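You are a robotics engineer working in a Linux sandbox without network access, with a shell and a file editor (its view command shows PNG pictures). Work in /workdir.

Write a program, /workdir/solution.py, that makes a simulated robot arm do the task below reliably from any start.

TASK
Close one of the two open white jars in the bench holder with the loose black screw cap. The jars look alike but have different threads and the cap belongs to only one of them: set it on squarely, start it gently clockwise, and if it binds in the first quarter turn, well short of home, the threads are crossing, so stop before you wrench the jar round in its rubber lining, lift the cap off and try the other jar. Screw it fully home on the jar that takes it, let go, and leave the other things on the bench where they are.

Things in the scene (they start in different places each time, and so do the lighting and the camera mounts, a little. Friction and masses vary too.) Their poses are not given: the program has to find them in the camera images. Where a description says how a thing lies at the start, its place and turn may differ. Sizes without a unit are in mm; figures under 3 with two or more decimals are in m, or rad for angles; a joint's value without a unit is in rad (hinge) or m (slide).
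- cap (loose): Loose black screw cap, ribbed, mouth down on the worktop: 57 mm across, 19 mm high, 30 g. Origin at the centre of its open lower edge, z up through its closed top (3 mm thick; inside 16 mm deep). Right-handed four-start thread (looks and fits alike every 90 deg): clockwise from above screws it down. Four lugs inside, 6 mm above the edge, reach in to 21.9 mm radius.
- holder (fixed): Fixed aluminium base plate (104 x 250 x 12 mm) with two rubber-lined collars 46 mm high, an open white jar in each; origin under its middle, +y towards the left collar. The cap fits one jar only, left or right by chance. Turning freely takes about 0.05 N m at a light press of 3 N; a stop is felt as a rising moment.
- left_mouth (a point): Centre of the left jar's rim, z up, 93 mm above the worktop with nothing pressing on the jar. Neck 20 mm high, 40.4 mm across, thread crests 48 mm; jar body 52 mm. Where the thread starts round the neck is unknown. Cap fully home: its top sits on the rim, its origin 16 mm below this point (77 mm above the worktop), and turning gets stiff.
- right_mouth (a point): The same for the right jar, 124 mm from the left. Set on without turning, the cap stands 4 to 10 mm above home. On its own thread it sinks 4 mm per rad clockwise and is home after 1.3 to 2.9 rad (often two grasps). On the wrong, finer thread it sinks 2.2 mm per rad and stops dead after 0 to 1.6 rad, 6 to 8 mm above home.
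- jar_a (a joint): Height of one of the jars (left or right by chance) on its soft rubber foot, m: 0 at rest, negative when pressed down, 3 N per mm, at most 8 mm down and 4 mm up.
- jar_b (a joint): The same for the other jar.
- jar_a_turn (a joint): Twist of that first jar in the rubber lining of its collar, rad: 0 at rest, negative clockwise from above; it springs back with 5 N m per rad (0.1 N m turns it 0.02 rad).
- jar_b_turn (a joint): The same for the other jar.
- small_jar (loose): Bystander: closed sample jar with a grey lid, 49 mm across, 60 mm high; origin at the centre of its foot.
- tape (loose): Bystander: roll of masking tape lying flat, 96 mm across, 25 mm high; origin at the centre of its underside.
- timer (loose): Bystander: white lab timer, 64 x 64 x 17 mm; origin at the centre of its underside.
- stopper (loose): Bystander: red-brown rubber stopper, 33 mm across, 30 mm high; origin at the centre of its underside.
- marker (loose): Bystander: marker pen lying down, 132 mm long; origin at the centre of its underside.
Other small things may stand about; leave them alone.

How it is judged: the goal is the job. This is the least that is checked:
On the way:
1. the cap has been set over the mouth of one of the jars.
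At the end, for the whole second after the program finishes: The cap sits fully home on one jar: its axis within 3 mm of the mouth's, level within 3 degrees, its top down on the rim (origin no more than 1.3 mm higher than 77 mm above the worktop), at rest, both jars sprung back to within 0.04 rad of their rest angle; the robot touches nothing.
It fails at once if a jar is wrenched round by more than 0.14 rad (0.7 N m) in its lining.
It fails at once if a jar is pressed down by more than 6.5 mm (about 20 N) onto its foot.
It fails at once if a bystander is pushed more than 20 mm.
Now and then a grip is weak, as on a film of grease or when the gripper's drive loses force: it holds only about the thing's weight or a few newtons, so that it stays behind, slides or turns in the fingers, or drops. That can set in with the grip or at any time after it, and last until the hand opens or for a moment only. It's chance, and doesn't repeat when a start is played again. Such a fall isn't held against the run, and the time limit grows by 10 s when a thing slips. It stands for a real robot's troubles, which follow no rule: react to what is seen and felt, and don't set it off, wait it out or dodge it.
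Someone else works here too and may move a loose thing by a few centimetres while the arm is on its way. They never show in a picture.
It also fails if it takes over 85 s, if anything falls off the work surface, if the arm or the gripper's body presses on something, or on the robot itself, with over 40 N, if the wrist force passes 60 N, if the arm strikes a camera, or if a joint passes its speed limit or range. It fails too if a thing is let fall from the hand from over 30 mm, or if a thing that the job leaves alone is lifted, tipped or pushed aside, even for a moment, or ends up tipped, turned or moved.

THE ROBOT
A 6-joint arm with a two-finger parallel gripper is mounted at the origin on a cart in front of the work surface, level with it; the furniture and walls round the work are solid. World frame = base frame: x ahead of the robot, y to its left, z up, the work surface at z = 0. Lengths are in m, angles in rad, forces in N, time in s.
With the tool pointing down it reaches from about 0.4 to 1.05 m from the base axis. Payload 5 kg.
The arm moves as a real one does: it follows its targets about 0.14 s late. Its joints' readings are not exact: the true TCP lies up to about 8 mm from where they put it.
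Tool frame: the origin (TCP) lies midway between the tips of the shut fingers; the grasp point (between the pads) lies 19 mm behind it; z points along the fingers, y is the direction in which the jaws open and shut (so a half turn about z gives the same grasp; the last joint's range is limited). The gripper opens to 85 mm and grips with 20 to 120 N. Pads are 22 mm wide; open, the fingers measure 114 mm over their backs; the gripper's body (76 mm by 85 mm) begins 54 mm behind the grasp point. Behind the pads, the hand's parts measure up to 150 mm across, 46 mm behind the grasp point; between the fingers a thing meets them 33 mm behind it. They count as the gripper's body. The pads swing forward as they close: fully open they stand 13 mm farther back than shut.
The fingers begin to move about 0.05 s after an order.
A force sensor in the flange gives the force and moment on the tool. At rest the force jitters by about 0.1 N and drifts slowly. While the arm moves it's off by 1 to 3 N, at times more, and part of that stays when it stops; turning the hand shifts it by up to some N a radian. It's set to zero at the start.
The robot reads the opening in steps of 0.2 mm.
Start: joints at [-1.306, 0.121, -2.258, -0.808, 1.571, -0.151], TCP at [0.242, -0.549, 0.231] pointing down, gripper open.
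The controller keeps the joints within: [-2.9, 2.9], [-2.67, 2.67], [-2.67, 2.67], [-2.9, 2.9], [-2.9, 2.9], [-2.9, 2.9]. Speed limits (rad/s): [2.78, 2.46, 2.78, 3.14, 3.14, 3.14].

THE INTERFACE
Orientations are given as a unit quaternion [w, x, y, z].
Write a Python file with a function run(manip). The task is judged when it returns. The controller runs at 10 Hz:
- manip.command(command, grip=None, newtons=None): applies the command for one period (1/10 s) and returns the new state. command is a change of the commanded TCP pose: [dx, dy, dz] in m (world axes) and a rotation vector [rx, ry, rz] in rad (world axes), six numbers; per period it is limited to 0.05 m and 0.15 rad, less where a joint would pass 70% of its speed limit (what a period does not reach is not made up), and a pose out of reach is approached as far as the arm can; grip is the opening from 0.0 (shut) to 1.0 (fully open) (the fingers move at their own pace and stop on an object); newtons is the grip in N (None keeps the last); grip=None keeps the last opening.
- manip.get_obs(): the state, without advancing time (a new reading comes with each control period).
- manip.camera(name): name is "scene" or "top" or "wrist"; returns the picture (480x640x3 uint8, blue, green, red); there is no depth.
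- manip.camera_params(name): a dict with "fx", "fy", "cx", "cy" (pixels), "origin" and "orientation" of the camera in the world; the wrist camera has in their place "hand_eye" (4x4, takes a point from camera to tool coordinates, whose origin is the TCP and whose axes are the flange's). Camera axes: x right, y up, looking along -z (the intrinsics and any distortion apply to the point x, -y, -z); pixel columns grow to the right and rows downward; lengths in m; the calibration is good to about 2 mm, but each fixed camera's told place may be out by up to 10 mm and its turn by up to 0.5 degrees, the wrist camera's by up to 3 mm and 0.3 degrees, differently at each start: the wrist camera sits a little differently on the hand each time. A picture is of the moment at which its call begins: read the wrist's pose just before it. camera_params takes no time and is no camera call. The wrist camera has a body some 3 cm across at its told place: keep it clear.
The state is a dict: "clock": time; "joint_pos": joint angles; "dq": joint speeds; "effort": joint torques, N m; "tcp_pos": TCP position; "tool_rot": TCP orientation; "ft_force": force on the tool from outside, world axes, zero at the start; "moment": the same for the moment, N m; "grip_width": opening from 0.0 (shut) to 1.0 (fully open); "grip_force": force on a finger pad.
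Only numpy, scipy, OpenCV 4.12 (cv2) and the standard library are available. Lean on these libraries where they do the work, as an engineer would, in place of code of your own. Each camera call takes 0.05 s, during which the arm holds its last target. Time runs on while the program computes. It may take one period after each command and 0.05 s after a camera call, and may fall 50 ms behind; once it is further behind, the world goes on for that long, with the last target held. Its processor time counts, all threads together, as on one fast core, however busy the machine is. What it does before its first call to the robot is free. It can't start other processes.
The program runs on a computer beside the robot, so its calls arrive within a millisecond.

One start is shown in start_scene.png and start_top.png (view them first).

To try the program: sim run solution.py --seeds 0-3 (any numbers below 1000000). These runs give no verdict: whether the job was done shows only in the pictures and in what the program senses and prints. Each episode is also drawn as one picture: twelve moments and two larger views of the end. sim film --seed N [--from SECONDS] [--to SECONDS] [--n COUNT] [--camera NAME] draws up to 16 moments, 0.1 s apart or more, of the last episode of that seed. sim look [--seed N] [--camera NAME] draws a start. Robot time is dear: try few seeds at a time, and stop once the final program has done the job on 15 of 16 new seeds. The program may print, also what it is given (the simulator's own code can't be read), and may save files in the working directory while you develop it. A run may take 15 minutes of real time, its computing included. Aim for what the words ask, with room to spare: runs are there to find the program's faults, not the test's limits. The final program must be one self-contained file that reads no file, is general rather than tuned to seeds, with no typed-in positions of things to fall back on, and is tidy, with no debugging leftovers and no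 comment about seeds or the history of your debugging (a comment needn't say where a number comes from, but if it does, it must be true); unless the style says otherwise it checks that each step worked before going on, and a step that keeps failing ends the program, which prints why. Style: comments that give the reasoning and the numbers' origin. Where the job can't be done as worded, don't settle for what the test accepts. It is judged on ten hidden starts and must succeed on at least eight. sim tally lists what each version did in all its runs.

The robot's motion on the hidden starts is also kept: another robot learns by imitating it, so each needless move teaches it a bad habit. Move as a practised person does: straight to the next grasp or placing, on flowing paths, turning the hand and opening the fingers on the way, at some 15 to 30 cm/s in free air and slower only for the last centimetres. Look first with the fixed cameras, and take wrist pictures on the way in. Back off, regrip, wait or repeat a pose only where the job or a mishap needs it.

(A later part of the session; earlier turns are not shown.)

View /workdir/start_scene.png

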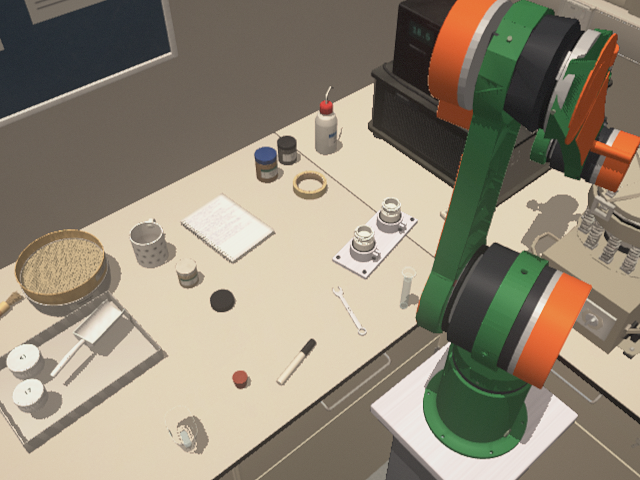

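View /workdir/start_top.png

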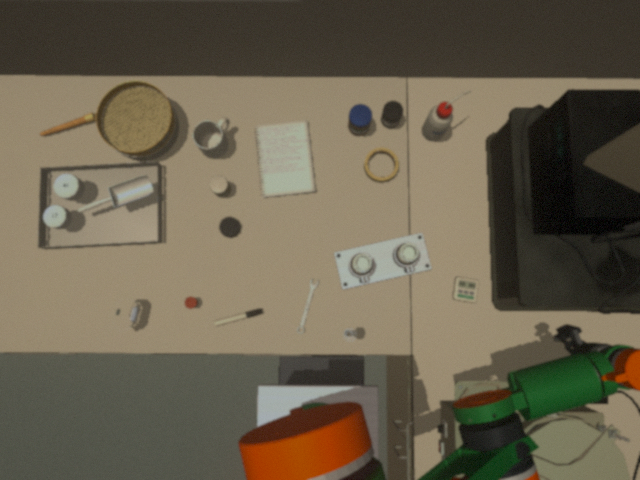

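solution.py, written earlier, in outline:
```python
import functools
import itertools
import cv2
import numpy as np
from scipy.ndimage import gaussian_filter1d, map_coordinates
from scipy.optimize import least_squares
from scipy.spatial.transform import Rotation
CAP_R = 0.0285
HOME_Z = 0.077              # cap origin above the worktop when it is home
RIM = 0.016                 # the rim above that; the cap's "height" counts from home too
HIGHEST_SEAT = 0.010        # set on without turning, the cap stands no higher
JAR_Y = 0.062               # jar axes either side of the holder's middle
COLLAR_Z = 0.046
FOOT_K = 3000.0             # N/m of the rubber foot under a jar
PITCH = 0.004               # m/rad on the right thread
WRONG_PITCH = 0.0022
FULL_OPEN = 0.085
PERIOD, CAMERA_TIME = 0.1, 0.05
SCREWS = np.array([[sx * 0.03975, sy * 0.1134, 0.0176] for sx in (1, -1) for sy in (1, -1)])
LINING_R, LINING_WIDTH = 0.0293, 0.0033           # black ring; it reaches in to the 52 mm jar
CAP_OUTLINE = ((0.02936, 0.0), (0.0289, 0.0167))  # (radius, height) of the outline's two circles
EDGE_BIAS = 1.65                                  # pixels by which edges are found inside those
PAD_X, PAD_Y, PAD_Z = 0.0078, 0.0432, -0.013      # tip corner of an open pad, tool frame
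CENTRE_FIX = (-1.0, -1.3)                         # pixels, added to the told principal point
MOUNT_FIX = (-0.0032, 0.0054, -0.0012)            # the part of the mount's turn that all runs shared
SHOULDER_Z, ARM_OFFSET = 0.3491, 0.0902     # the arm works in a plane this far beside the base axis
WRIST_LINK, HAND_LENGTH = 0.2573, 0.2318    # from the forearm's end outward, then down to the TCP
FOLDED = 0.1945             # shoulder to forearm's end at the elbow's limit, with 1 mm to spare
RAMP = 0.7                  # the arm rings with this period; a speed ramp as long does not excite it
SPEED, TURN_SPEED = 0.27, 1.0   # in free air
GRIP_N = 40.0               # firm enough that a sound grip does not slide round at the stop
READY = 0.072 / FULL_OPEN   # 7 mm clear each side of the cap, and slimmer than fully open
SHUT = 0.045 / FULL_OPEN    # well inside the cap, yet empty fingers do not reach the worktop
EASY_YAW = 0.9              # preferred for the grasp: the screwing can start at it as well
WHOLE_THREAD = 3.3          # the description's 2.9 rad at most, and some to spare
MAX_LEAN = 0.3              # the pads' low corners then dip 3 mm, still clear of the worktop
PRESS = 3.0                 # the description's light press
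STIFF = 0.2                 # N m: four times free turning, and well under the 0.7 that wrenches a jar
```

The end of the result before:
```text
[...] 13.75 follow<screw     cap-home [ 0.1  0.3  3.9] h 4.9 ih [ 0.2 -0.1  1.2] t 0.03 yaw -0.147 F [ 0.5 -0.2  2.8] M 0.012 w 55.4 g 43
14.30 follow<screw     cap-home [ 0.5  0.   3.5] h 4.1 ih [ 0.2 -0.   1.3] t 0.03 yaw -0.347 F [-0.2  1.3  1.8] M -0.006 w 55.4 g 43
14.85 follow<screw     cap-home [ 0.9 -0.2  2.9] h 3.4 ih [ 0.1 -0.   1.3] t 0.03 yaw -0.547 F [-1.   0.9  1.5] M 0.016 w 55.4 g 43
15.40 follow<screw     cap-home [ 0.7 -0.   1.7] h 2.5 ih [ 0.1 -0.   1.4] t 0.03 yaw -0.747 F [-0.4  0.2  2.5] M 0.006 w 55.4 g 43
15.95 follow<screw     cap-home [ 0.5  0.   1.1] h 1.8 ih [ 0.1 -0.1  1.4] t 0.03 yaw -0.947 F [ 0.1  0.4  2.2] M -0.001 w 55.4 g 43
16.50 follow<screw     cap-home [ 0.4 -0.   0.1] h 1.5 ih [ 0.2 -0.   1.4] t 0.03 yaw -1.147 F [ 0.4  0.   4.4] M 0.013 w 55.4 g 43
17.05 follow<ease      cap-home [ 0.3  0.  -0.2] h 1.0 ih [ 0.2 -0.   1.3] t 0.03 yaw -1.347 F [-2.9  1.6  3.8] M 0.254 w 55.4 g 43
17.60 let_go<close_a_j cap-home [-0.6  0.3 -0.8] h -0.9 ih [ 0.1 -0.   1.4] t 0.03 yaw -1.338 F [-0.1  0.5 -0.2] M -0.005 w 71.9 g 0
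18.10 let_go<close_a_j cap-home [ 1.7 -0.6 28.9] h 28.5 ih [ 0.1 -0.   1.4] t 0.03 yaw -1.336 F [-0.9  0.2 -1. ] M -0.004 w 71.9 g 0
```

```bash
cd /workdir; export OMP_NUM_THREADS=1; python3 -c "import solution"; awk 'length>120' solution.py; wc -l solution.py; cat solution.py | sed -n 1,480p
```

```bash
cd /workdir; sed -n '481,$p' solution.py
```

```text
951 solution.py
"""Screw the loose black cap onto whichever of the two jars takes it.

The fixed cameras give the rough places of cap and holder. The cap goes over the thread
with only about a millimetre to spare, so the wrist camera then measures both the cap in
the fingers and the holder, and most of the arm's and the camera's errors cancel. On the
jar the hand turns slowly under a light press until the moment rises. The cap's height at
that stop tells home (0 mm) from crossed threads (6 to 8 mm). The last joint has range
enough for the whole thread, so as a rule one grasp does it. A jar too near the base for an
upright hand is served with the hand leaning outward, which may take a further grasp.

Units: m, rad, N, s. Yaw is the heading of the tool's x axis; clockwise lowers it.
"""
import functools
import itertools

import cv2
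import numpy as np
from scipy.ndimage import gaussian_filter1d, map_coordinates
from scipy.optimize import least_squares
from scipy.spatial.transform import Rotation

# ---- From the task description ----
CAP_R = 0.0285
HOME_Z = 0.077              # cap origin above the worktop when it is home
RIM = 0.016                 # the rim above that; the cap's "height" counts from home too
HIGHEST_SEAT = 0.010        # set on without turning, the cap stands no higher
JAR_Y = 0.062               # jar axes either side of the holder's middle
COLLAR_Z = 0.046
FOOT_K = 3000.0             # N/m of the rubber foot under a jar
PITCH = 0.004               # m/rad on the right thread
WRONG_PITCH = 0.0022
FULL_OPEN = 0.085
PERIOD, CAMERA_TIME = 0.1, 0.05

# ---- Fitted to wrist pictures from trial runs, with the seated cap as the reference ----
SCREWS = np.array([[sx * 0.03975, sy * 0.1134, 0.0176] for sx in (1, -1) for sy in (1, -1)])
LINING_R, LINING_WIDTH = 0.0293, 0.0033           # black ring; it reaches in to the 52 mm jar
CAP_OUTLINE = ((0.02936, 0.0), (0.0289, 0.0167))  # (radius, height) of the outline's two circles
EDGE_BIAS = 1.65                                  # pixels by which edges are found inside those
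PAD_X, PAD_Y, PAD_Z = 0.0078, 0.0432, -0.013      # tip corner of an open pad, tool frame
CENTRE_FIX = (-1.0, -1.3)                         # pixels, added to the told principal point
MOUNT_FIX = (-0.0032, 0.0054, -0.0012)            # the part of the mount's turn that all runs shared

# ---- Fitted to the arm's readings in trial runs ----
SHOULDER_Z, ARM_OFFSET = 0.3491, 0.0902     # the arm works in a plane this far beside the base axis
WRIST_LINK, HAND_LENGTH = 0.2573, 0.2318    # from the forearm's end outward, then down to the TCP
FOLDED = 0.1945             # shoulder to forearm's end at the elbow's limit, with 1 mm to spare
RAMP = 0.7                  # the arm rings with this period; a speed ramp as long does not excite it

# ---- Choices ----
SPEED, TURN_SPEED = 0.27, 1.0   # in free air
GRIP_N = 40.0               # firm enough that a sound grip does not slide round at the stop
READY = 0.072 / FULL_OPEN   # 7 mm clear each side of the cap, and slimmer than fully open
SHUT = 0.045 / FULL_OPEN    # well inside the cap, yet empty fingers do not reach the worktop
EASY_YAW = 0.9              # preferred for the grasp: the screwing can start at it as well
WHOLE_THREAD = 3.3          # the description's 2.9 rad at most, and some to spare
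MAX_LEAN = 0.3              # the pads' low corners then dip 3 mm, still clear of the worktop
PRESS = 3.0                 # the description's light press
STIFF = 0.2                 # N m: four times free turning, and well under the 0.7 that wrenches a jar
SCREW_STEP = 0.04           # rad a period; at 5 N m/rad two periods' delay add at most 0.4 N m
BIND_HEIGHT = 0.0036        # between home, which reads up to 2 mm, and the wrong thread's 6 mm
ASKEW = 0.08                # tilt in the fingers; a level cap reads up to 0.04
MAX_GRASPS = 8

UP = np.array([0.0, 0.0, 1.0])
FLIP = np.diag([1.0, -1.0, -1.0])   # told camera axes to OpenCV's; also the tool pointing down
WORK_CENTRE, WORK_REACH = np.array([0.65, 0.0, 0.0]), 0.45   # searched: the bench in the arm's reach
SIDE_NAMES = {1: "left", -1: "right"}


class Failed(Exception):
    """A step failed for good; the message says why."""


class Lost(Exception):
    """The cap is not in the fingers and has to be fetched."""


class Slipped(Exception):
    """The cap rests on a jar or on the bench, and the grip on it has to be renewed."""

    def __init__(self, why, rewind=0.0):
        super().__init__(why)
        self.rewind = rewind        # turn for the open hand to make in between


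def rotation(quat):
    return Rotation.from_quat(np.roll(quat, -1)).as_matrix()


def about_z(angle):
    return Rotation.from_rotvec(angle * UP).as_matrix()


def circle(count):
    angles = np.linspace(0, 2 * np.pi, count, endpoint=False)
    return np.c_[np.cos(angles), np.sin(angles), np.zeros(count)]


def unit(vectors):
    return vectors / np.linalg.norm(vectors, axis=-1, keepdims=True)


def apart(a, b):
    """Horizontal distance."""
    return np.linalg.norm(a[:2] - b[:2])


# ------------------------------------------------------------------------------ seeing

class View:
    """A grey picture with the pinhole model and the pose of the camera that took it."""

    def __init__(self, image, params, origin, axes):
        self.grey = cv2.cvtColor(image, cv2.COLOR_BGR2GRAY).astype(np.float32)
        lens = np.array([[params["fx"], 0, params["cx"]], [0, params["fy"], params["cy"]], [0, 0, 1]])
        self.origin, self.matrix = origin, axes @ FLIP @ lens.T

    def project(self, points):
        rays = (points - self.origin) @ self.matrix
        return rays[..., :2] / np.maximum(rays[..., 2:], 1e-3)

    def shows(self, pixels, margin=4):
        height, width = self.grey.shape
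        return np.all((pixels > margin) & (pixels < [width - margin, height - margin]), axis=-1)

    def sample(self, pixels):
        return map_coordinates(self.grey, [pixels[..., 1], pixels[..., 0]], order=1, mode="nearest")

    def plan(self, centre, reach):
        """The level square round `centre` as seen from above in 2 mm cells, and the cells' places.

        It holds log brightness, in which a contrast is the same in light and in shadow.
        """
        steps = np.arange(-round(reach / 0.002), round(reach / 0.002) + 1) * 0.002
        grid = centre + np.stack(np.meshgrid(steps, steps, [0.0], indexing="ij"), -1)[:, :, 0]
        pixels = self.project(grid).astype(np.float32)
        grey = cv2.remap(self.grey, pixels, None, cv2.INTER_LINEAR, borderMode=cv2.BORDER_REPLICATE)
        return np.log(grey + 10), grid

    def edges(self, pixels, normals, reach):
        """The strongest dark-to-bright edge within `reach` pixels along each normal, and which are sound."""
        along = np.arange(-reach, reach + 0.01, 0.25)
        profile = self.sample(pixels[:, None] + normals[:, None] * along[:, None])
        slope = 4 * gaussian_filter1d(profile, 3, axis=1, order=1)
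        contrast = slope / (gaussian_filter1d(profile, 3, axis=1) + 15)
        peak = along[contrast.argmax(1)]
        weight = np.maximum(slope, 0) ** 2 * (abs(along - peak[:, None]) < 1.8)
        found = pixels + normals * (weight @ along / (weight.sum(1) + 1e-9))[:, None]
        return found, (contrast.max(1) > 0.15) & (abs(peak) < reach - 0.5) & self.shows(found)


def peaks(score, floor):
    return (score == cv2.dilate(score, np.ones((7, 7)))) & (score > floor)


def dark_discs(view, centre, reach):
    """Origins and scores of what looks like a cap standing at the level of `centre`, best first."""
    half, top = 19, 0.015 * UP      # the template takes in 10 mm of ground round the cap
    plan, grid = view.plan(centre + top, reach + half * 0.002)
    outside = (np.hypot(*np.mgrid[-half:half + 1, -half:half + 1]) > CAP_R / 0.002).astype(np.float32)
    score = cv2.matchTemplate(plan, outside, cv2.TM_CCOEFF_NORMED)
    darkness = cv2.matchTemplate(plan, outside, cv2.TM_CCOEFF) / (outside.var() * outside.size)
    keep = peaks(score, 0.55) & (darkness > 0.45)
    order = np.argsort(-score[keep])
    return (grid[half:-half, half:-half][keep] - top)[order], score[keep][order]


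def dark_dots(view, centre, reach):
    """Places of screw-sized dark dots: the brightness curves upward in every direction there."""
    plan, grid = view.plan(centre, reach)
    plan = cv2.GaussianBlur(plan, (0, 0), 1.0)
    xx, yy, xy = (cv2.Sobel(plan, -1, *order, ksize=5) for order in ((2, 0), (0, 2), (1, 1)))
    return grid[peaks((xx + yy) / 2 - np.hypot((xx - yy) / 2, xy), 2.0)]


def darkest_spot(view, smooth, pixel, reach):
    """Sub-pixel centre of a screw's socket near `pixel`, or None."""
    if not view.shows(pixel, reach + 6) or pixel[1] > 320:      # lower down the fingers hide things
        return None
    u, v = np.round(pixel).astype(int) - reach
    patch = smooth[v:v + 2 * reach + 1, u:u + 2 * reach + 1]
    row, col = np.unravel_index(patch.argmin(), patch.shape)
    if min(row, col) == 0 or max(row, col) == 2 * reach:
        return None
    lines = np.array([patch[row, col - 1:col + 2], patch[row - 1:row + 2, col]])
    bend = lines @ [1, -2, 1]
    if bend.min() < 0.015:
        return None
    return np.array([u + col, v + row]) + lines @ [0.5, 0, -0.5] / bend


def find_cap(top, scene):
    """The cap on the bench. The dark lid of a tall jar is not at one place in both views."""
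    spots, scores = dark_discs(top, WORK_CENTRE, WORK_REACH)
    scores = [score + max(dark_discs(scene, spot, 0.03)[1], default=0.0)
              for spot, score in zip(spots[:6], scores)]
    if max(scores, default=0.0) < 1.3:
        raise Failed("the cap is not to be seen")
    return spots[np.argmax(scores)]


def fit_cap(view, guess, jaws=None):
    """Fit the cap's outline near `guess`; its apparent size gives the depth.

    With `jaws`, the direction of the fingers either side, the stretches they hide are left out
    and the cap may tilt about that line. Returns (origin, tilt), or None if nothing fits.
    """
    rings = np.vstack([radius * circle(120) + height * UP for radius, height in CAP_OUTLINE])
    normals = circle(100)[:, :2]
    if jaws is not None:
        normals = normals[abs(normals @ unit(view.project(guess + 0.01 * jaws) - view.project(guess))) < 0.9]

    def outline(milli):
        points = rings if len(milli) == 3 else rings @ Rotation.from_rotvec(jaws * milli[3] / 1000).as_matrix().T
        pixels = view.project(milli[:3] / 1000 + points)
        return pixels[(normals @ pixels.T).argmax(1)] - EDGE_BIAS * normals

    def solve(start, tolerance):
        return least_squares(lambda milli: ((outline(milli) - found) * normals).sum(1)[good], start,
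                             loss="cauchy", f_scale=tolerance, x_scale="jac", max_nfev=12)

    milli = 1000 * (guess if jaws is None else np.r_[guess, 0.0])
    for reach in (12, 3):
        found, good = view.edges(outline(milli), normals, reach)
        if good.mean() < 0.4:
            return None
        fit = solve(milli, reach / 6)
        milli = fit.x
    if (abs(fit.fun) < 1.0).sum() < 0.55 * len(normals):
        return None
    tilt = 0.0 if jaws is None else abs(milli[3]) / 1000
    if 0 < tilt < ASKEW:            # tilt trades against depth, so a level cap is placed better without
        milli = solve(milli[:3], 0.5).x
    return milli[:3] / 1000, tilt


def camera_shift(view):
    """How far the wrist camera sits from its told place, from the open pads' tips; None if unclear.

    `view` is in the tool frame. The pads' inner edges give the shift sideways and in depth,
    their front edges the rest.
    """
    points = np.array([[x, s * PAD_Y, PAD_Z] for s in (1, -1) for x in np.linspace(-0.006, 0.003, 6)]
                      + [[PAD_X, s * y, PAD_Z] for s in (1, -1) for y in np.linspace(0.0455, 0.0485, 6)])
    outward = np.repeat([[0, -1, 0], [0, 1, 0], [1, 0, 0], [1, 0, 0]], 6, axis=0)
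    tangents = unit(view.project(points + 0.001 * np.cross(outward, UP)) - view.project(points))
    normals = view.project(points + 0.001 * outward) - view.project(points)
    normals = unit(normals - tangents * (normals * tangents).sum(1, keepdims=True))
    shift = np.zeros(3)
    for reach in (14, 3):
        found, good = view.edges(view.project(points - shift), normals, reach)
        if good.reshape(4, 6).sum(1).min() < 2:
            return None
        fit = least_squares(lambda mm: ((view.project(points - mm / 1000) - found) * normals).sum(1)[good],
                            shift * 1000, loss="soft_l1", f_scale=0.5)
        shift = fit.x / 1000
    return shift if np.median(abs(fit.fun)) < 0.5 and abs(shift).max() < 0.008 else None


class Holder:
    """Pose of the holder (x, y, z, yaw) in the frame that the joint readings give.

    White rims vanish in the hand's shadow, so the landmarks are the plate's four screws and
    the collars' black linings.
    """

    def __init__(self, top):
        dots = dark_dots(top, WORK_CENTRE + SCREWS[0, 2] * UP, WORK_REACH)
        width, length = 2 * SCREWS[0, :2]
        gaps = np.linalg.norm(dots[:, None] - dots, axis=2)
        best, self.pose = 0.012, None
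        for a, b in np.argwhere(abs(gaps - length) < 0.006):
            along = unit(dots[a] - dots[b])
            across = np.cross(along, UP) * width
            error = abs(gaps[a, b] - length) + sum(
                np.linalg.norm(dots - dots[k] - across, axis=1).min() for k in (a, b))
            if error < best:
                middle = (dots[a] + dots[b] + across) / 2
                along = along * np.copysign(1, along[1])
                best, self.pose = error, np.r_[middle[:2], 0, np.arctan2(-along[0], along[1])]
        if self.pose is None:
            raise Failed("the holder is not to be seen")
        self.doubt = 0.035      # the top camera's error and the arm's together
        self.floor = None       # the worktop's height, known once the cap is gripped on it
        self.sightings = []

    def world(self, points, pose=None):
        pose = self.pose if pose is None else pose
        return pose[:3] + points @ about_z(pose[3]).T

    def home(self, side):
        """The cap's origin when home on the left (1) or right (-1) jar."""
        return self.world(np.array([0.0, side * JAR_Y, HOME_Z]))

    def locate(self, view):
        """Shift the pose so that three screws or more fall on dark dots; good to some millimetres."""
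        screws = self.world(SCREWS)
        shifts = (dark_dots(view, screws.mean(0), 0.125 + self.doubt)[:, None] - screws).reshape(-1, 3)
        shifts = shifts[np.linalg.norm(shifts, axis=1) < self.doubt]
        agree = np.linalg.norm(shifts[:, None] - shifts, axis=2) < 0.007
        if agree.sum(1).max(initial=0) < 3:
            return False
        self.pose[:3] += shifts[agree[agree.sum(1).argmax()]].mean(0)
        self.doubt = 0.015
        return True

    def linings(self, view, pose):
        """Centres and outward directions of those bits of the linings that the jars do not hide."""
        outward = np.tile(circle(72), (2, 1))
        centres = np.repeat([[0, JAR_Y, COLLAR_Z], [0, -JAR_Y, COLLAR_Z]], 72, axis=0)
        edge = self.world(centres + LINING_R * outward, pose)
        facing = ((edge - self.world(centres, pose)) * (view.origin - edge)).sum(1) > 0
        return centres[facing], outward[facing]

    def search(self, view):
        """The pose, within the present doubt, that best lays the linings on thin dark bands."""
        steps = np.arange(-self.doubt, self.doubt, 0.0015)
        shifts = np.stack(np.meshgrid(steps, steps, [0.0]), -1).reshape(-1, 1, 3)
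        centres, outward = self.linings(view, self.pose)
        inside, band, outside = (
            np.log(view.sample(view.project(self.world(centres + radius * outward) + shifts)) + 10)
            for radius in LINING_R + LINING_WIDTH * np.array([-1.5, -0.5, 0.5]))
        score = np.clip(np.minimum(inside, outside) - band, 0, 0.6).sum(1)
        return self.pose + np.r_[shifts[score.argmax(), 0], 0]

    def refine(self, view, speed):
        """Improve the pose with a close wrist picture; returns whether the picture was of use.

        Blur can displace things by about 2 cm per m/s of `speed`, so it takes a slow hand.
        """
        if speed > 0.08:
            return False
        pose = self.pose if self.sightings else self.search(view)
        for reach in (6, 3):
            sighting = self.landmarks(view, pose, reach, 1 / (1 + speed / 0.04))
            if len(sighting) < 18:
                return False
            pose, misfit = self.fit(self.sightings + [sighting], pose, view.origin, reach / 6)
        if np.mean(abs(misfit[-len(sighting):]) < 0.3) < 0.7:
            return False
        self.pose, self.sightings = pose, self.sightings[-9:] + [sighting]
        return True

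    def landmarks(self, view, pose, reach, weight):
        """Rows of: point on the holder, pixel found, weighted direction measured, camera."""
        centres, outward = self.linings(view, pose)
        points = centres + LINING_R * outward
        pixels = view.project(self.world(points, pose))
        band = pixels - view.project(self.world(points - LINING_WIDTH * outward, pose))
        normals = unit(band)
        found, good = view.edges(pixels, normals, reach)
        # The lining has the bright jar inside it, unlike an edge of the cap or of a finger.
        good &= view.sample(found - band - 2.5 * normals) > 1.4 * view.sample(found - band / 2) + 5
        rows = [np.c_[points, found, 0.5 * weight * normals][good]]
        smooth = cv2.GaussianBlur(np.log(view.grey + 15), (0, 0), 2.5)
        for screw, pixel in zip(SCREWS, view.project(self.world(SCREWS, pose))):
            socket = darkest_spot(view, smooth, pixel, reach + 1)
            if socket is not None:
                rows.append([[*screw, *socket, *axis] for axis in weight * np.eye(2)])
        rows = np.vstack(rows)
        return np.c_[rows, np.tile(np.r_[view.origin, view.matrix.ravel()], (len(rows), 1))]

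    def fit(self, sightings, start, here, tolerance):
        """Best pose for all sightings. The joints' error changes with place, so near ones count most."""
        points, found, normals, origins, matrices = np.split(np.vstack(sightings), [3, 5, 7, 10], axis=1)
        matrices = matrices.reshape(-1, 3, 3)
        weight = 1 / (1 + np.linalg.norm(origins - here, axis=1) / 0.04)
        # The plate stands on the worktop, give or take the few millimetres that error makes of it.
        level, leeway = np.array([0, 0, 1000 * self.floor, 0]), np.array([np.inf, np.inf, 5.0, np.inf])

        def misfit(milli):
            rays = np.einsum("ni,nij->nj", self.world(points, milli / 1000) - origins, matrices)
            return np.r_[(milli - level) / leeway, weight * ((rays[:, :2] / rays[:, 2:] - found) * normals).sum(1)]

        bounds = level - leeway, level + leeway
        fit = least_squares(misfit, np.clip(start * 1000, *bounds), bounds=bounds, loss="cauchy",
                            f_scale=tolerance, max_nfev=10, ftol=1e-4)
        return fit.x / 1000, fit.fun


# ------------------------------------------------------------------------------ moving

def attitude(yaw, lean):
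    """Turn of the hand from upright at yaw 0. It leans about the jaws' line, so a held cap stays level."""
    return Rotation.from_euler("yz", [lean, yaw])


def arm_bearing(point):
    """Heading of the arm's plane when the hand is over `point`."""
    return np.arctan2(point[1], point[0]) - np.arcsin(ARM_OFFSET / np.linalg.norm(point[:2]))


def too_near(pose, lean):
    """By how much `pose` lies nearer the base than the elbow's limit allows (negative if it does not)."""
    wrist = pose[:3] + attitude(pose[3], lean).apply(HAND_LENGTH * UP)
    pitch = lean * np.cos(pose[3] - arm_bearing(wrist))
    rise = wrist[2] + WRIST_LINK * np.sin(pitch) - SHOULDER_Z
    least = WRIST_LINK * np.cos(pitch) + np.sqrt(max(FOLDED ** 2 - rise ** 2, 0.0))
    return np.hypot(least, ARM_OFFSET) - np.linalg.norm(wrist[:2])


class Arm:
    """The arm with its tool pointing down, but for a set lean; a pose is (x, y, z, yaw).

    Its path is a sum of overlapping strokes, each with a trapezoid of speed, so that corners
    are rounded and a correction blends into the move that is under way.
    """

    def __init__(self, manip):
        self.manip = manip
        told = manip.camera_params("wrist")
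        self.lens = dict(told, cx=told["cx"] + CENTRE_FIX[0], cy=told["cy"] + CENTRE_FIX[1])
        mount = np.asarray(told["hand_eye"])
        self.eye, self.eye_axes = mount[:3, 3], Rotation.from_rotvec(MOUNT_FIX).as_matrix() @ mount[:3, :3]
        self.eye_shifts = []
        self.pos, self.yaw = np.zeros(3), 0.0
        self.read(manip.get_obs())
        self.start_yaw = self.yaw
        self.sent = np.r_[self.pos, self.yaw]       # the pose commanded so far
        self.goal = self.sent.copy()                # the pose once all strokes are done
        self.strokes = []
        self.lean = self.wanted_lean = 0.0
        self.opening = 1.0
        self.free_readings = []
        self.bias_fit, self.bias_zero = np.zeros((2, 4)), np.zeros(4)

    def read(self, obs):
        self.time, self.axes = obs["clock"], rotation(obs["tool_rot"])
        turned = (np.arctan2(self.axes[1, 0], self.axes[0, 0]) - self.yaw + np.pi) % (2 * np.pi) - np.pi
        # The speed is about the camera's; it reads high after a picture, which errs on the safe side.
        self.speed = (np.linalg.norm(obs["tcp_pos"] - self.pos) + abs(turned) * self.eye[0]) / PERIOD
        self.pos, self.yaw = np.asarray(obs["tcp_pos"]), self.yaw + turned
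        self.width, self.squeeze = obs["grip_width"] * FULL_OPEN, obs["grip_force"]
        self.raw_load = np.r_[obs["ft_force"], obs["moment"][2]]

    def stroke(self, delta, seconds=None, delay=0.0, speed=SPEED):
        """Add a move by (x, y, z[, yaw]). Returns the delay at which a next one would flow on from it."""
        delta = np.r_[delta, 0.0][:4]
        if seconds is None:
            seconds = max(np.linalg.norm(delta[:3]) / speed, abs(delta[3]) / TURN_SPEED, PERIOD)
        self.strokes.append((self.time + delay, seconds, RAMP, delta))
        self.goal = self.goal + delta
        return delay + seconds

    def target(self, time):
        pose = self.goal.copy()
        for start, seconds, ramp, delta in self.strokes:
            since = np.maximum(time - start - np.array([0, ramp, seconds, ramp + seconds]), 0)
            pose -= delta * (1 - since ** 2 @ [1, -1, -1, 1] / (2 * ramp * seconds))
        return pose

    def time_left(self):
        return max((start + seconds + ramp - self.time for start, seconds, ramp, _ in self.strokes), default=0.0)

    def halt(self, ramp=0.3):
        """Drop the planned path and brake along the present direction."""
        now = self.target(self.time)
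        velocity = (self.target(self.time + PERIOD) - now) / PERIOD
        self.strokes = [(self.time - ramp, ramp, ramp, velocity * ramp)]
        self.goal = now + velocity * ramp / 2

    def within_reach(self, pose):
        """`pose` pushed out of the elbow's limit, where the controller would swallow part of a move."""
        return pose + max(too_near(pose, self.lean), 0.0) * np.r_[unit(pose[:2]), 0, 0]

    def step(self, nudge=0.0):
        """One control period along the path, which is first shifted by `nudge`."""
        before = attitude(self.sent[3], self.lean)
        self.goal = self.goal + nudge
        self.lean += np.clip(self.wanted_lean - self.lean, -0.02, 0.02)
        delta = self.within_reach(self.target(self.time + PERIOD)) - self.sent
        delta /= max(1.0, np.linalg.norm(delta[:3]) / 0.048, abs(delta[3]) / 0.145)    # limits per period
        self.sent = self.sent + delta
        turn = (attitude(self.sent[3], self.lean) * before.inv()).as_rotvec()
        self.read(self.manip.command([*delta[:3], *turn], grip=self.opening, newtons=GRIP_N))
        self.strokes = [s for s in self.strokes if sum(s[:3]) > self.time]

    def fly(self):
        """A step in free air, where all that the force sensor reads is its own error."""
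```

```text
        self.step()
        self.free_readings.append(np.r_[self.bias_terms(), self.raw_load])

    def finish(self):
        while self.time_left() > 0:
            self.step()

    def bias_terms(self):
        turned = self.yaw - self.start_yaw
        return np.array([np.cos(turned) - 1, np.sin(turned)])

    def tare(self):
        """Zero the sensor. Its sideways force and its moment go with the sine and cosine of the yaw."""
        data = np.array(self.free_readings)
        self.bias_fit = np.linalg.lstsq(data[:, :2], data[:, 2:], rcond=None)[0] * [1, 1, 0, 1]
        self.bias_zero = (data[-8:, 2:] - data[-8:, :2] @ self.bias_fit).mean(0)

    def load(self):
        """Force (x, y, z) and moment about z on the tool."""
        return self.raw_load - self.bias_terms() @ self.bias_fit - self.bias_zero

    def picture(self, name):
        self.time += CAMERA_TIME
        return self.manip.camera(name)

    def fixed_view(self, name):
        params = self.manip.camera_params(name)
        return View(self.picture(name), params, np.asarray(params["origin"]), rotation(params["orientation"]))

    def wrist_view(self):
        """A wrist picture; those with fully open fingers also serve to place the camera on the hand."""
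        image = self.picture("wrist")
        if self.opening == 1.0 and self.width > FULL_OPEN - 0.0005:
            shift = camera_shift(View(image, self.lens, self.eye, self.eye_axes))
            if shift is not None:
                self.eye_shifts.append(shift)
        eye = self.eye + (np.median(self.eye_shifts, axis=0) if self.eye_shifts else 0.0)
        return View(image, self.lens, self.pos + self.axes @ eye, self.axes @ self.eye_axes)


# ------------------------------------------------------------------------------ the job

class Job:
    def __init__(self, manip):
        self.arm = Arm(manip)
        self.top = self.arm.fixed_view("top")
        self.holder = Holder(self.top)
        self.cap = find_cap(self.top, self.arm.fixed_view("scene"))     # where it was last seen at rest
        self.first_seen = self.cap
        self.in_hand = self.gripped = None      # cap origin in the tool frame: now, and when gripped
        self.tilt = 0.0
        self.on_jar = None                      # the side whose neck the cap is on
        self.screwed = 0.0                      # clockwise turn since it was set on
        self.sag = 0.0                          # commanded less reached height while pressing
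        # The nearer jar first. Should both bind, one bind was false and they get a second try.
        near = min(SIDE_NAMES, key=lambda side: apart(self.holder.home(side), self.cap))
        self.to_try = [near, -near, near, -near]

    def say(self, text):
        print(f"{self.arm.time:5.1f} s  {text}")

    def held_cap(self):
        return self.arm.pos + self.arm.axes @ self.in_hand

    def height(self, side):
        """The cap's height above home, with the give of the jar's foot taken out."""
        return self.held_cap()[2] + self.arm.load()[2] / FOOT_K - self.holder.home(side)[2]

    # ---- taking the cap ----

    def grasp_yaw(self):
        """The yaw that keeps the hand off the cap's neighbours and leaves little to turn afterwards."""
        plan, grid = self.top.plan(self.cap * [1, 1, 0] + 0.015 * UP, 0.1)
        plan = cv2.GaussianBlur(plan, (0, 0), 1.0)
        clutter = np.hypot(cv2.Sobel(plan, -1, 1, 0), cv2.Sobel(plan, -1, 0, 1)) > 0.25
        clutter &= np.linalg.norm((grid - self.first_seen)[..., :2], axis=2) > CAP_R + 0.01
        jars = np.array([self.holder.home(side) for side in SIDE_NAMES])

        def crowding(spots, yaw, half_x, half_y):
            x, y, _ = abs((spots - self.cap) @ about_z(yaw)).T
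            gap = np.hypot(np.maximum(x - half_x, 0), np.maximum(y - half_y, 0))
            return (np.clip(1 - gap / 0.025, 0, 1) ** 2).sum()

        def cost(yaw):      # any outline may meet the fingers; the tall jars meet the 150 mm wide hand
            return (crowding(grid[clutter], yaw, 0.014, 0.05) + 300 * crowding(jars, yaw, 0.045, 0.1)
                    + 2 * (yaw - EASY_YAW) ** 2)

        return min(EASY_YAW + np.linspace(-1.6, 1.4, 31), key=cost)

    def reach_for_cap(self):
        """Sweep towards the cap by way of the holder, and sight that in passing."""
        arm = self.arm
        # Near the base the path keeps clear of the tall equipment on the bench, but it has
        # to stay outside the elbow's limit (0.46 m).
        via = 0.49 * unit(self.holder.pose[:3]) + (arm.pos[2] + 0.03) * UP
        seconds = arm.stroke(self.cap + 0.16 * UP - via, delay=arm.stroke(via - arm.pos))
        arm.stroke([0, 0, 0, self.grasp_yaw() - arm.yaw], seconds)
        located = False
        while arm.time_left() > RAMP + 0.2:
            arm.fly()
            if not located and apart(arm.pos, self.holder.pose) < 0.17:
                located = self.holder.locate(arm.wrist_view())
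                arm.wanted_lean = self.lean_needed() if located else 0.0
        arm.wanted_lean = self.lean_needed()

    def lean_needed(self):
        """The lean that brings both jars within reach, if possible over 1.2 rad of yaw either way."""
        lack = self.holder.doubt / 3 + max(
            too_near(np.r_[self.holder.home(side) + RIM * UP, 0.0], 0.0) for side in SIDE_NAMES)
        return np.clip(lack / (HAND_LENGTH * np.cos(1.2)), 0.0, MAX_LEAN)

    def sight_cap(self, view, guess, reach):
        """The cap's origin within `reach` of `guess` and at about its level, or None."""
        for spot in (guess, *dark_discs(view, guess, reach)[0][:3]):
            fit = fit_cap(view, spot)
            if fit is not None and abs(fit[0][2] - guess[2]) < 0.025:
                return fit[0]
        return None

    def pick(self):
        """Come down round the cap, steering by wrist pictures since it may have been moved."""
        arm = self.arm
        hover = 0.05                # the hand goes lower only on two pictures that agree
        arm.stroke((self.cap[2] + hover - arm.goal[2]) * UP, speed=0.2, delay=0.2)
        planned, cleared = self.cap, False
        for _ in range(40):
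            arm.fly()
            above = arm.pos[2] - self.cap[2]
            if cleared and above < 0.025:
                break
            seen = self.sight_cap(arm.wrist_view(), self.cap, 0.09)
            if seen is None:
                continue
            jump, self.cap = apart(seen, self.cap), seen
            if cleared and jump > 0.006:
                arm.halt()
                cleared = False
            elif jump < 0.003 and above < 0.14:
                overhead = arm.within_reach(np.r_[seen[:2], arm.pos[2], arm.goal[3]])
                cleared |= apart(arm.pos, overhead) < 0.025
            if apart(seen, planned) > 0.02 and not cleared:     # it has other neighbours now
                planned = seen
                arm.stroke([0, 0, 0, self.grasp_yaw() - arm.goal[3]])
            if cleared and arm.eye_shifts:      # until then the open pads are needed in the picture
                arm.opening = READY
            # With the TCP level with the cap's edge, the pads end a few millimetres above it.
            error = seen + (0.0 if cleared else hover) * UP - arm.goal[:3]
            if np.linalg.norm(error) > 0.0012:
                arm.stroke(error, speed=0.12)
        else:
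            raise Lost("no steady sight of the cap")
        arm.finish()
        self.close()

    def close(self):
        """Grip the cap, check that it is there and measure how it sits."""
        arm = self.arm
        arm.opening = SHUT
        for count in range(12):
            before = arm.width
            arm.step()
            if count > 1 and abs(arm.width - before) < 0.0005:
                break
        self.in_hand = self.gripped = arm.axes.T @ (self.cap - arm.pos) * [1, 0, 1]     # the pads centre it
        self.grip_fault(arm.wrist_view())
        self.gripped = self.in_hand
        if self.holder.floor is None:
            self.holder.floor = self.holder.pose[2] = self.held_cap()[2]
        self.on_jar = next((side for side in SIDE_NAMES
                            if apart(self.held_cap(), self.holder.home(side)) < 0.004
                            and self.height(side) < RIM - 0.003), None)
        self.say("cap gripped")

    def grip_fault(self, view=None):
        """What is wrong with the grip, or None. A picture also updates the cap's place in the hand."""
        arm = self.arm
        if arm.width < 2 * CAP_R - 0.005:       # the pads sink 2 mm in on the cap
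            self.cap = self.held_cap()
            raise Lost("the cap is not between the fingers")
        if view is not None:
            fit = fit_cap(view, self.held_cap(), arm.axes[:, 1])
            if fit is not None:
                self.in_hand, self.tilt = arm.axes.T @ (fit[0] - arm.pos), fit[1]
        if arm.squeeze < 0.7 * GRIP_N:          # a sound grip reads within a tenth of the order
            return "the grip has gone weak"
        if np.linalg.norm(self.in_hand - self.gripped) > 0.002:
            return "the cap has slid in the fingers"
        return None

    def release(self):
        arm = self.arm
        self.cap = self.held_cap()
        arm.opening = READY
        for _ in range(3):
            arm.step()

    def regrip(self, rewind):
        """Let the resting cap settle level and take it again, with the hand turned by `rewind`."""
        arm = self.arm
        self.release()
        arm.step()
        fit = fit_cap(arm.wrist_view(), self.cap, arm.axes[:, 1])
        if fit is None:
            raise Lost("the cap did not stay where it was let go")
        self.cap = fit[0]
        move = np.r_[self.cap - arm.goal[:3], rewind]
        if np.linalg.norm(move) > 0.002:
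            arm.stroke(move)
            arm.finish()
        self.close()

    def fetch(self):
        """Find the cap after it was lost, on a jar or on the bench, and pick it up."""
        arm = self.arm
        arm.halt()
        arm.opening = READY
        lost_at, floor = self.cap, self.holder.pose[2]
        for count in range(25):
            arm.step()
            if count < 2:           # the fingers are opening, the cap is still falling
                continue
            view = arm.wrist_view()
            places = [(np.r_[lost_at[:2], floor], 0.2)] + [
                (self.holder.home(side) + HIGHEST_SEAT * UP, 0.03) for side in SIDE_NAMES]
            seen = next((s for s in (self.sight_cap(view, *place) for place in places) if s is not None), None)
            if seen is not None:
                steady, self.cap = apart(seen, self.cap) < 0.003, seen
                if steady and count > 2:
                    break
            elif count == 2:        # rise and draw back, for the camera looks ahead of the hand
                rise = arm.stroke((floor + 0.22 - arm.goal[2]) * UP)
                arm.stroke([*(lost_at - 0.06 * arm.axes[:, 0] - arm.goal[:3])[:2], 0], delay=rise / 2)
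        else:
            self.cap = find_cap(arm.fixed_view("top"), arm.fixed_view("scene"))
        arm.halt()
        if apart(self.cap, arm.goal) > 0.02:        # cross over the jars, not between them
            rise = arm.stroke(max(floor + 0.15 - arm.goal[2], 0.0) * UP)
            arm.stroke([*(self.cap - arm.goal[:3])[:2], 0, self.grasp_yaw() - arm.goal[3]], delay=rise)
            while arm.time_left() > RAMP - 0.2:
                arm.step()
        self.pick()

    # ---- bringing it to a jar ----

    def over(self, side, height, yaw):
        """The pose that holds the cap on a jar's axis, `height` above home."""
        offset = attitude(yaw, self.arm.lean).apply(FLIP @ self.in_hand)
        return np.r_[self.holder.home(side) + height * UP - offset, yaw]

    def yaw_range(self, side, height):
        """Lowest and highest yaw with the cap over a jar, as the last joint and the elbow allow."""
        yaws = arm_bearing(self.holder.home(side)) + np.arange(-2.7, 2.05, 0.1)
        yaws = [yaw for yaw in yaws if too_near(self.over(side, height, yaw), self.arm.lean) < -0.001]
        if len(yaws) < 6:
            raise Failed(f"the {SIDE_NAMES[side]} jar is too near the base to turn the cap on it")
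        return yaws[0], yaws[-1]

    def carry(self, side):
        """Arc over to just above a jar's mouth, measuring holder and cap on the way in."""
        arm = self.arm
        start, cap_start = arm.goal.copy(), self.held_cap()
        from_bench = cap_start[2] < HOME_Z / 2
        lowest, highest = self.yaw_range(side, RIM + 0.003)
        yaw = min(max(arm.goal[3], lowest + WHOLE_THREAD), highest)
        high = self.over(side, RIM + 0.02, yaw)     # 2 cm over the rims
        rise = arm.stroke((high[2] - arm.goal[2]) * UP)
        across = arm.stroke(high - arm.goal, delay=rise + 0.15)
        arm.stroke(-0.017 * UP, 0.2, delay=across + 0.2)
        sightings = 0
        for count in range(60):
            arm.fly()
            near = count > 4 and apart(arm.pos, high) < 0.04
            view = arm.wrist_view() if near or count == 4 else None     # the first shows it lifted
            fault = self.grip_fault(view)
            # A bad grip is renewed on the nearest support: here if just lifted, else on the jar.
            if fault and from_bench and apart(arm.pos, start) < 0.025:
                arm.halt()
                arm.stroke(cap_start + 0.001 * UP - arm.axes @ self.in_hand - arm.goal[:3], speed=0.15)
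                while arm.time_left() > 0:
                    arm.step()
                    self.grip_fault()
                raise Slipped(fault)
            if near and self.holder.refine(view, arm.speed):
                sightings += 1
                if sightings == 1:
                    yaw = min(yaw, self.yaw_range(side, RIM + 0.003)[1])
                error = self.over(side, RIM + 0.003, yaw) - arm.goal
                if np.linalg.norm(error[:2]) > 0.0007 or abs(error[2:]).max() > 0.002:
                    arm.stroke(error)
                # Go on before the hand stops: on starting again the joints stick and it swerves.
                offset = self.held_cap() - self.holder.home(side)
                if sightings > 1 and offset[2] < RIM + 0.009 and (
                        np.linalg.norm(offset[:2]) < 0.002 or arm.time_left() == 0):
                    return
        raise Failed("the holder is not to be seen from over the jar")

    def set_on(self, side):
        """Lower the cap on the jar's axis at 1 cm/s until it rests on the thread."""
        arm = self.arm
        arm.tare()
        # Should it land on the rim, it is lifted and tried a millimetre to each side.
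        for aside in 0.0012 * np.array([[0, 0], [1, 0], [-1, 0], [0, 1], [0, -1]]):
            self.sag, pressed, fault = 0.0, 0, None
            for count in range(60):
                load = arm.load()
                under_way = arm.goal - arm.target(arm.time)
                error = (self.holder.home(side) - self.held_cap() - under_way[:3])[:2] + aside
                pressed = pressed + 1 if load[2] > 2.0 else 0       # a passing rub is not the seat
                if pressed == 3:
                    break
                if pressed:
                    self.follow(PRESS + 1.0, 0.0, 0.0)
                elif self.height(side) > RIM - 0.004:               # not yet at the thread: centre first
                    wait = self.height(side) < RIM + 0.001 and np.linalg.norm(error) > 0.0012
                    arm.step(np.r_[0.15 * error, 0.0 if wait else -0.001, 0])
                else:
                    arm.step(np.r_[0.1 * error + self.give(load), -0.001, 0])
                view = arm.wrist_view() if count % 4 == 0 else None
                if view is not None:
                    self.holder.refine(view, arm.speed)
                fault = self.grip_fault(view)
                # A weak grip cannot press, and a tilted cap rights itself once let go on the neck.
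                fault = fault or (self.tilt > ASKEW and "the cap is askew in the fingers")
                slid_up = max(self.gripped[2] - self.in_hand[2], 0.0)       # the hand is that much lower
                if fault and self.height(side) - slid_up < HIGHEST_SEAT + 0.001:
                    break
            else:
                raise Failed("the cap meets no seat on the jar")
            if fault or self.height(side) < HIGHEST_SEAT + 0.0025:
                self.on_jar, self.screwed = side, 0.0
                self.say(f"set on the {SIDE_NAMES[side]} jar, {self.height(side) * 1000:.1f} mm above home")
                if fault or len(self.to_try) <= 2:
                    raise Slipped(fault or "letting the cap settle for a second try")
                return
            arm.stroke((RIM + 0.003 - self.height(side) + arm.load()[2] / FOOT_K) * UP)
            arm.finish()
        raise Failed("the cap does not go over the neck")

    # ---- on the thread ----

    @staticmethod
    def give(load):
        """A sideways step that yields to the neck; the first 1.5 N may be the sensor's error."""
        size = np.linalg.norm(load[:2])
        return 2e-5 * load[:2] * np.clip(size - 1.5, 0, 10) / max(size, 1e-6)

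    def follow(self, press, turn, pitch):
        """One period of turning about the cap's axis while pressing down (or pulling, if negative).

        The height asked for comes from the measured height and force and the foot's known
        stiffness. Unlike summing force errors, that stays steady despite the arm's delay.
        """
        arm = self.arm
        load = arm.load()
        excess = (load[2] - press) / FOOT_K
        self.sag = np.clip(self.sag + 0.1 * excess, -0.001, 0.001)
        wanted = arm.pos[2] + excess + pitch * (arm.sent[3] - arm.yaw) + self.sag
        rise = np.clip(0.6 * (wanted - arm.sent[2]) + pitch * turn, -0.001, 0.002)
        lever = arm.axes @ self.in_hand
        self.screwed -= turn
        arm.step(np.r_[(lever - about_z(turn) @ lever)[:2] + self.give(load), rise, turn])

    def ease(self):
        """Take back the turn that the lagging hand has yet to make, and a little of the twist."""
        arm = self.arm
        self.follow(PRESS, arm.yaw - arm.sent[3] + 0.01, 0.0)

    def screw(self, side):
        """Turn clockwise until it gets stiff. Returns whether the cap is then home."""
        arm = self.arm
        heights = []
        lowest, highest = self.yaw_range(side, HIGHEST_SEAT)
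        for count in itertools.count():
            if arm.load()[3] > STIFF:
                break
            # The pitch is not known yet, so the mean of the two is fed forward.
            self.follow(PRESS, -SCREW_STEP, (PITCH + WRONG_PITCH) / 2)
            # A picture would delay the stop, so none is taken once the moment is rising.
            look = count % 5 == 4 and arm.load()[3] < STIFF / 2
            fault = self.grip_fault(arm.wrist_view() if look else None)
            heights.append(self.height(side))
            # The thread's play is about 0.4 rad; 0.9 rad without sinking is the pads sliding round.
            if len(heights) > 26 and np.mean(heights[-26:-22]) - np.mean(heights[-4:]) < 0.0007:
                fault = "the cap neither sinks nor gets stiff"
            if fault:
                self.ease()
                raise Slipped(fault)
            if arm.sent[3] < lowest and arm.load()[3] < STIFF:
                self.ease()
                raise Slipped("the hand can turn no further", min(heights[-1] / PITCH + 1.2, highest - arm.yaw))
        self.ease()
        fault = self.grip_fault(arm.wrist_view())
        height = self.height(side)
        self.say(f"stiff after {self.screwed:.2f} rad, {height * 1000:.1f} mm above home")
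        if height > BIND_HEIGHT and (fault or self.tilt > ASKEW):       # such a bind proves nothing
            raise Slipped(fault or "the cap is askew in the fingers")
        return height < BIND_HEIGHT

    def unscrew(self):
        """Turn back under a light pull, which lifts the cap as soon as its lugs are free."""
        arm = self.arm
        lowest, highest = self.yaw_range(self.on_jar, HIGHEST_SEAT)
        for count in range(80):
            height, load = self.height(self.on_jar), arm.load()
            if height > HIGHEST_SEAT + 0.003:
                self.on_jar = None
                return
            caught = load[2] < -3.0     # still under the thread: go on past where it was set on
            turn = np.clip(self.screwed, SCREW_STEP if caught else 0.0, 2 * SCREW_STEP)
            if load[3] < -STIFF:
                turn = min(turn, SCREW_STEP / 4)
            if load[3] < -2 * STIFF:
                break
            if turn > 0 and arm.sent[3] > highest + 0.1:
                raise Slipped("the hand can turn no further", max(-abs(self.screwed) - 0.5, lowest - arm.yaw))
            self.follow(-5.0 if self.screwed < 0.3 else -1.0, turn, WRONG_PITCH)
            fault = self.grip_fault(arm.wrist_view() if count % 4 == 3 else None)
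            if fault:
                raise Slipped(fault)
        raise Failed("the cap does not come off the jar")

    def let_go(self, side):
        """Open, rise clear and check by eye that the cap is home."""
        arm = self.arm
        self.release()
        arm.stroke(0.06 * UP, speed=0.2)
        arm.finish()
        home = self.holder.home(side)
        seen = self.sight_cap(arm.wrist_view(), home, 0.02)
        if seen is None or apart(seen, home) > 0.003 or seen[2] - home[2] > BIND_HEIGHT:
            raise Lost("the cap is not seen home")
        self.say(f"done: the cap is on the {SIDE_NAMES[side]} jar, seen {(seen - home)[2] * 1000:+.1f} mm from home")

    # ---- the whole ----

    def close_a_jar(self):
        """With the cap in hand, wherever it is, work through the jars still to be tried."""
        while self.to_try:
            side = self.to_try[0]
            if self.on_jar is not None and (self.on_jar != side or self.tilt > ASKEW):
                self.unscrew()
            if self.on_jar is None:
                self.carry(side)
                self.set_on(side)
            if self.screw(side):
                return self.let_go(side)
            self.to_try.pop(0)
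        self.release()
        raise Failed("the cap binds on both jars")

    def run(self):
        self.reach_for_cap()
        take = self.pick
        for _ in range(MAX_GRASPS):
            try:
                take()
                return self.close_a_jar()
            except Lost as mishap:
                self.say(mishap)
                take = self.fetch
            except Slipped as mishap:
                self.say(mishap)
                take = functools.partial(self.regrip, mishap.rewind)
        raise Failed("the cap keeps slipping or getting lost")


def run(manip):
    try:
        Job(manip).run()
    except Failed as why:
        print("Stopped:", why)
```

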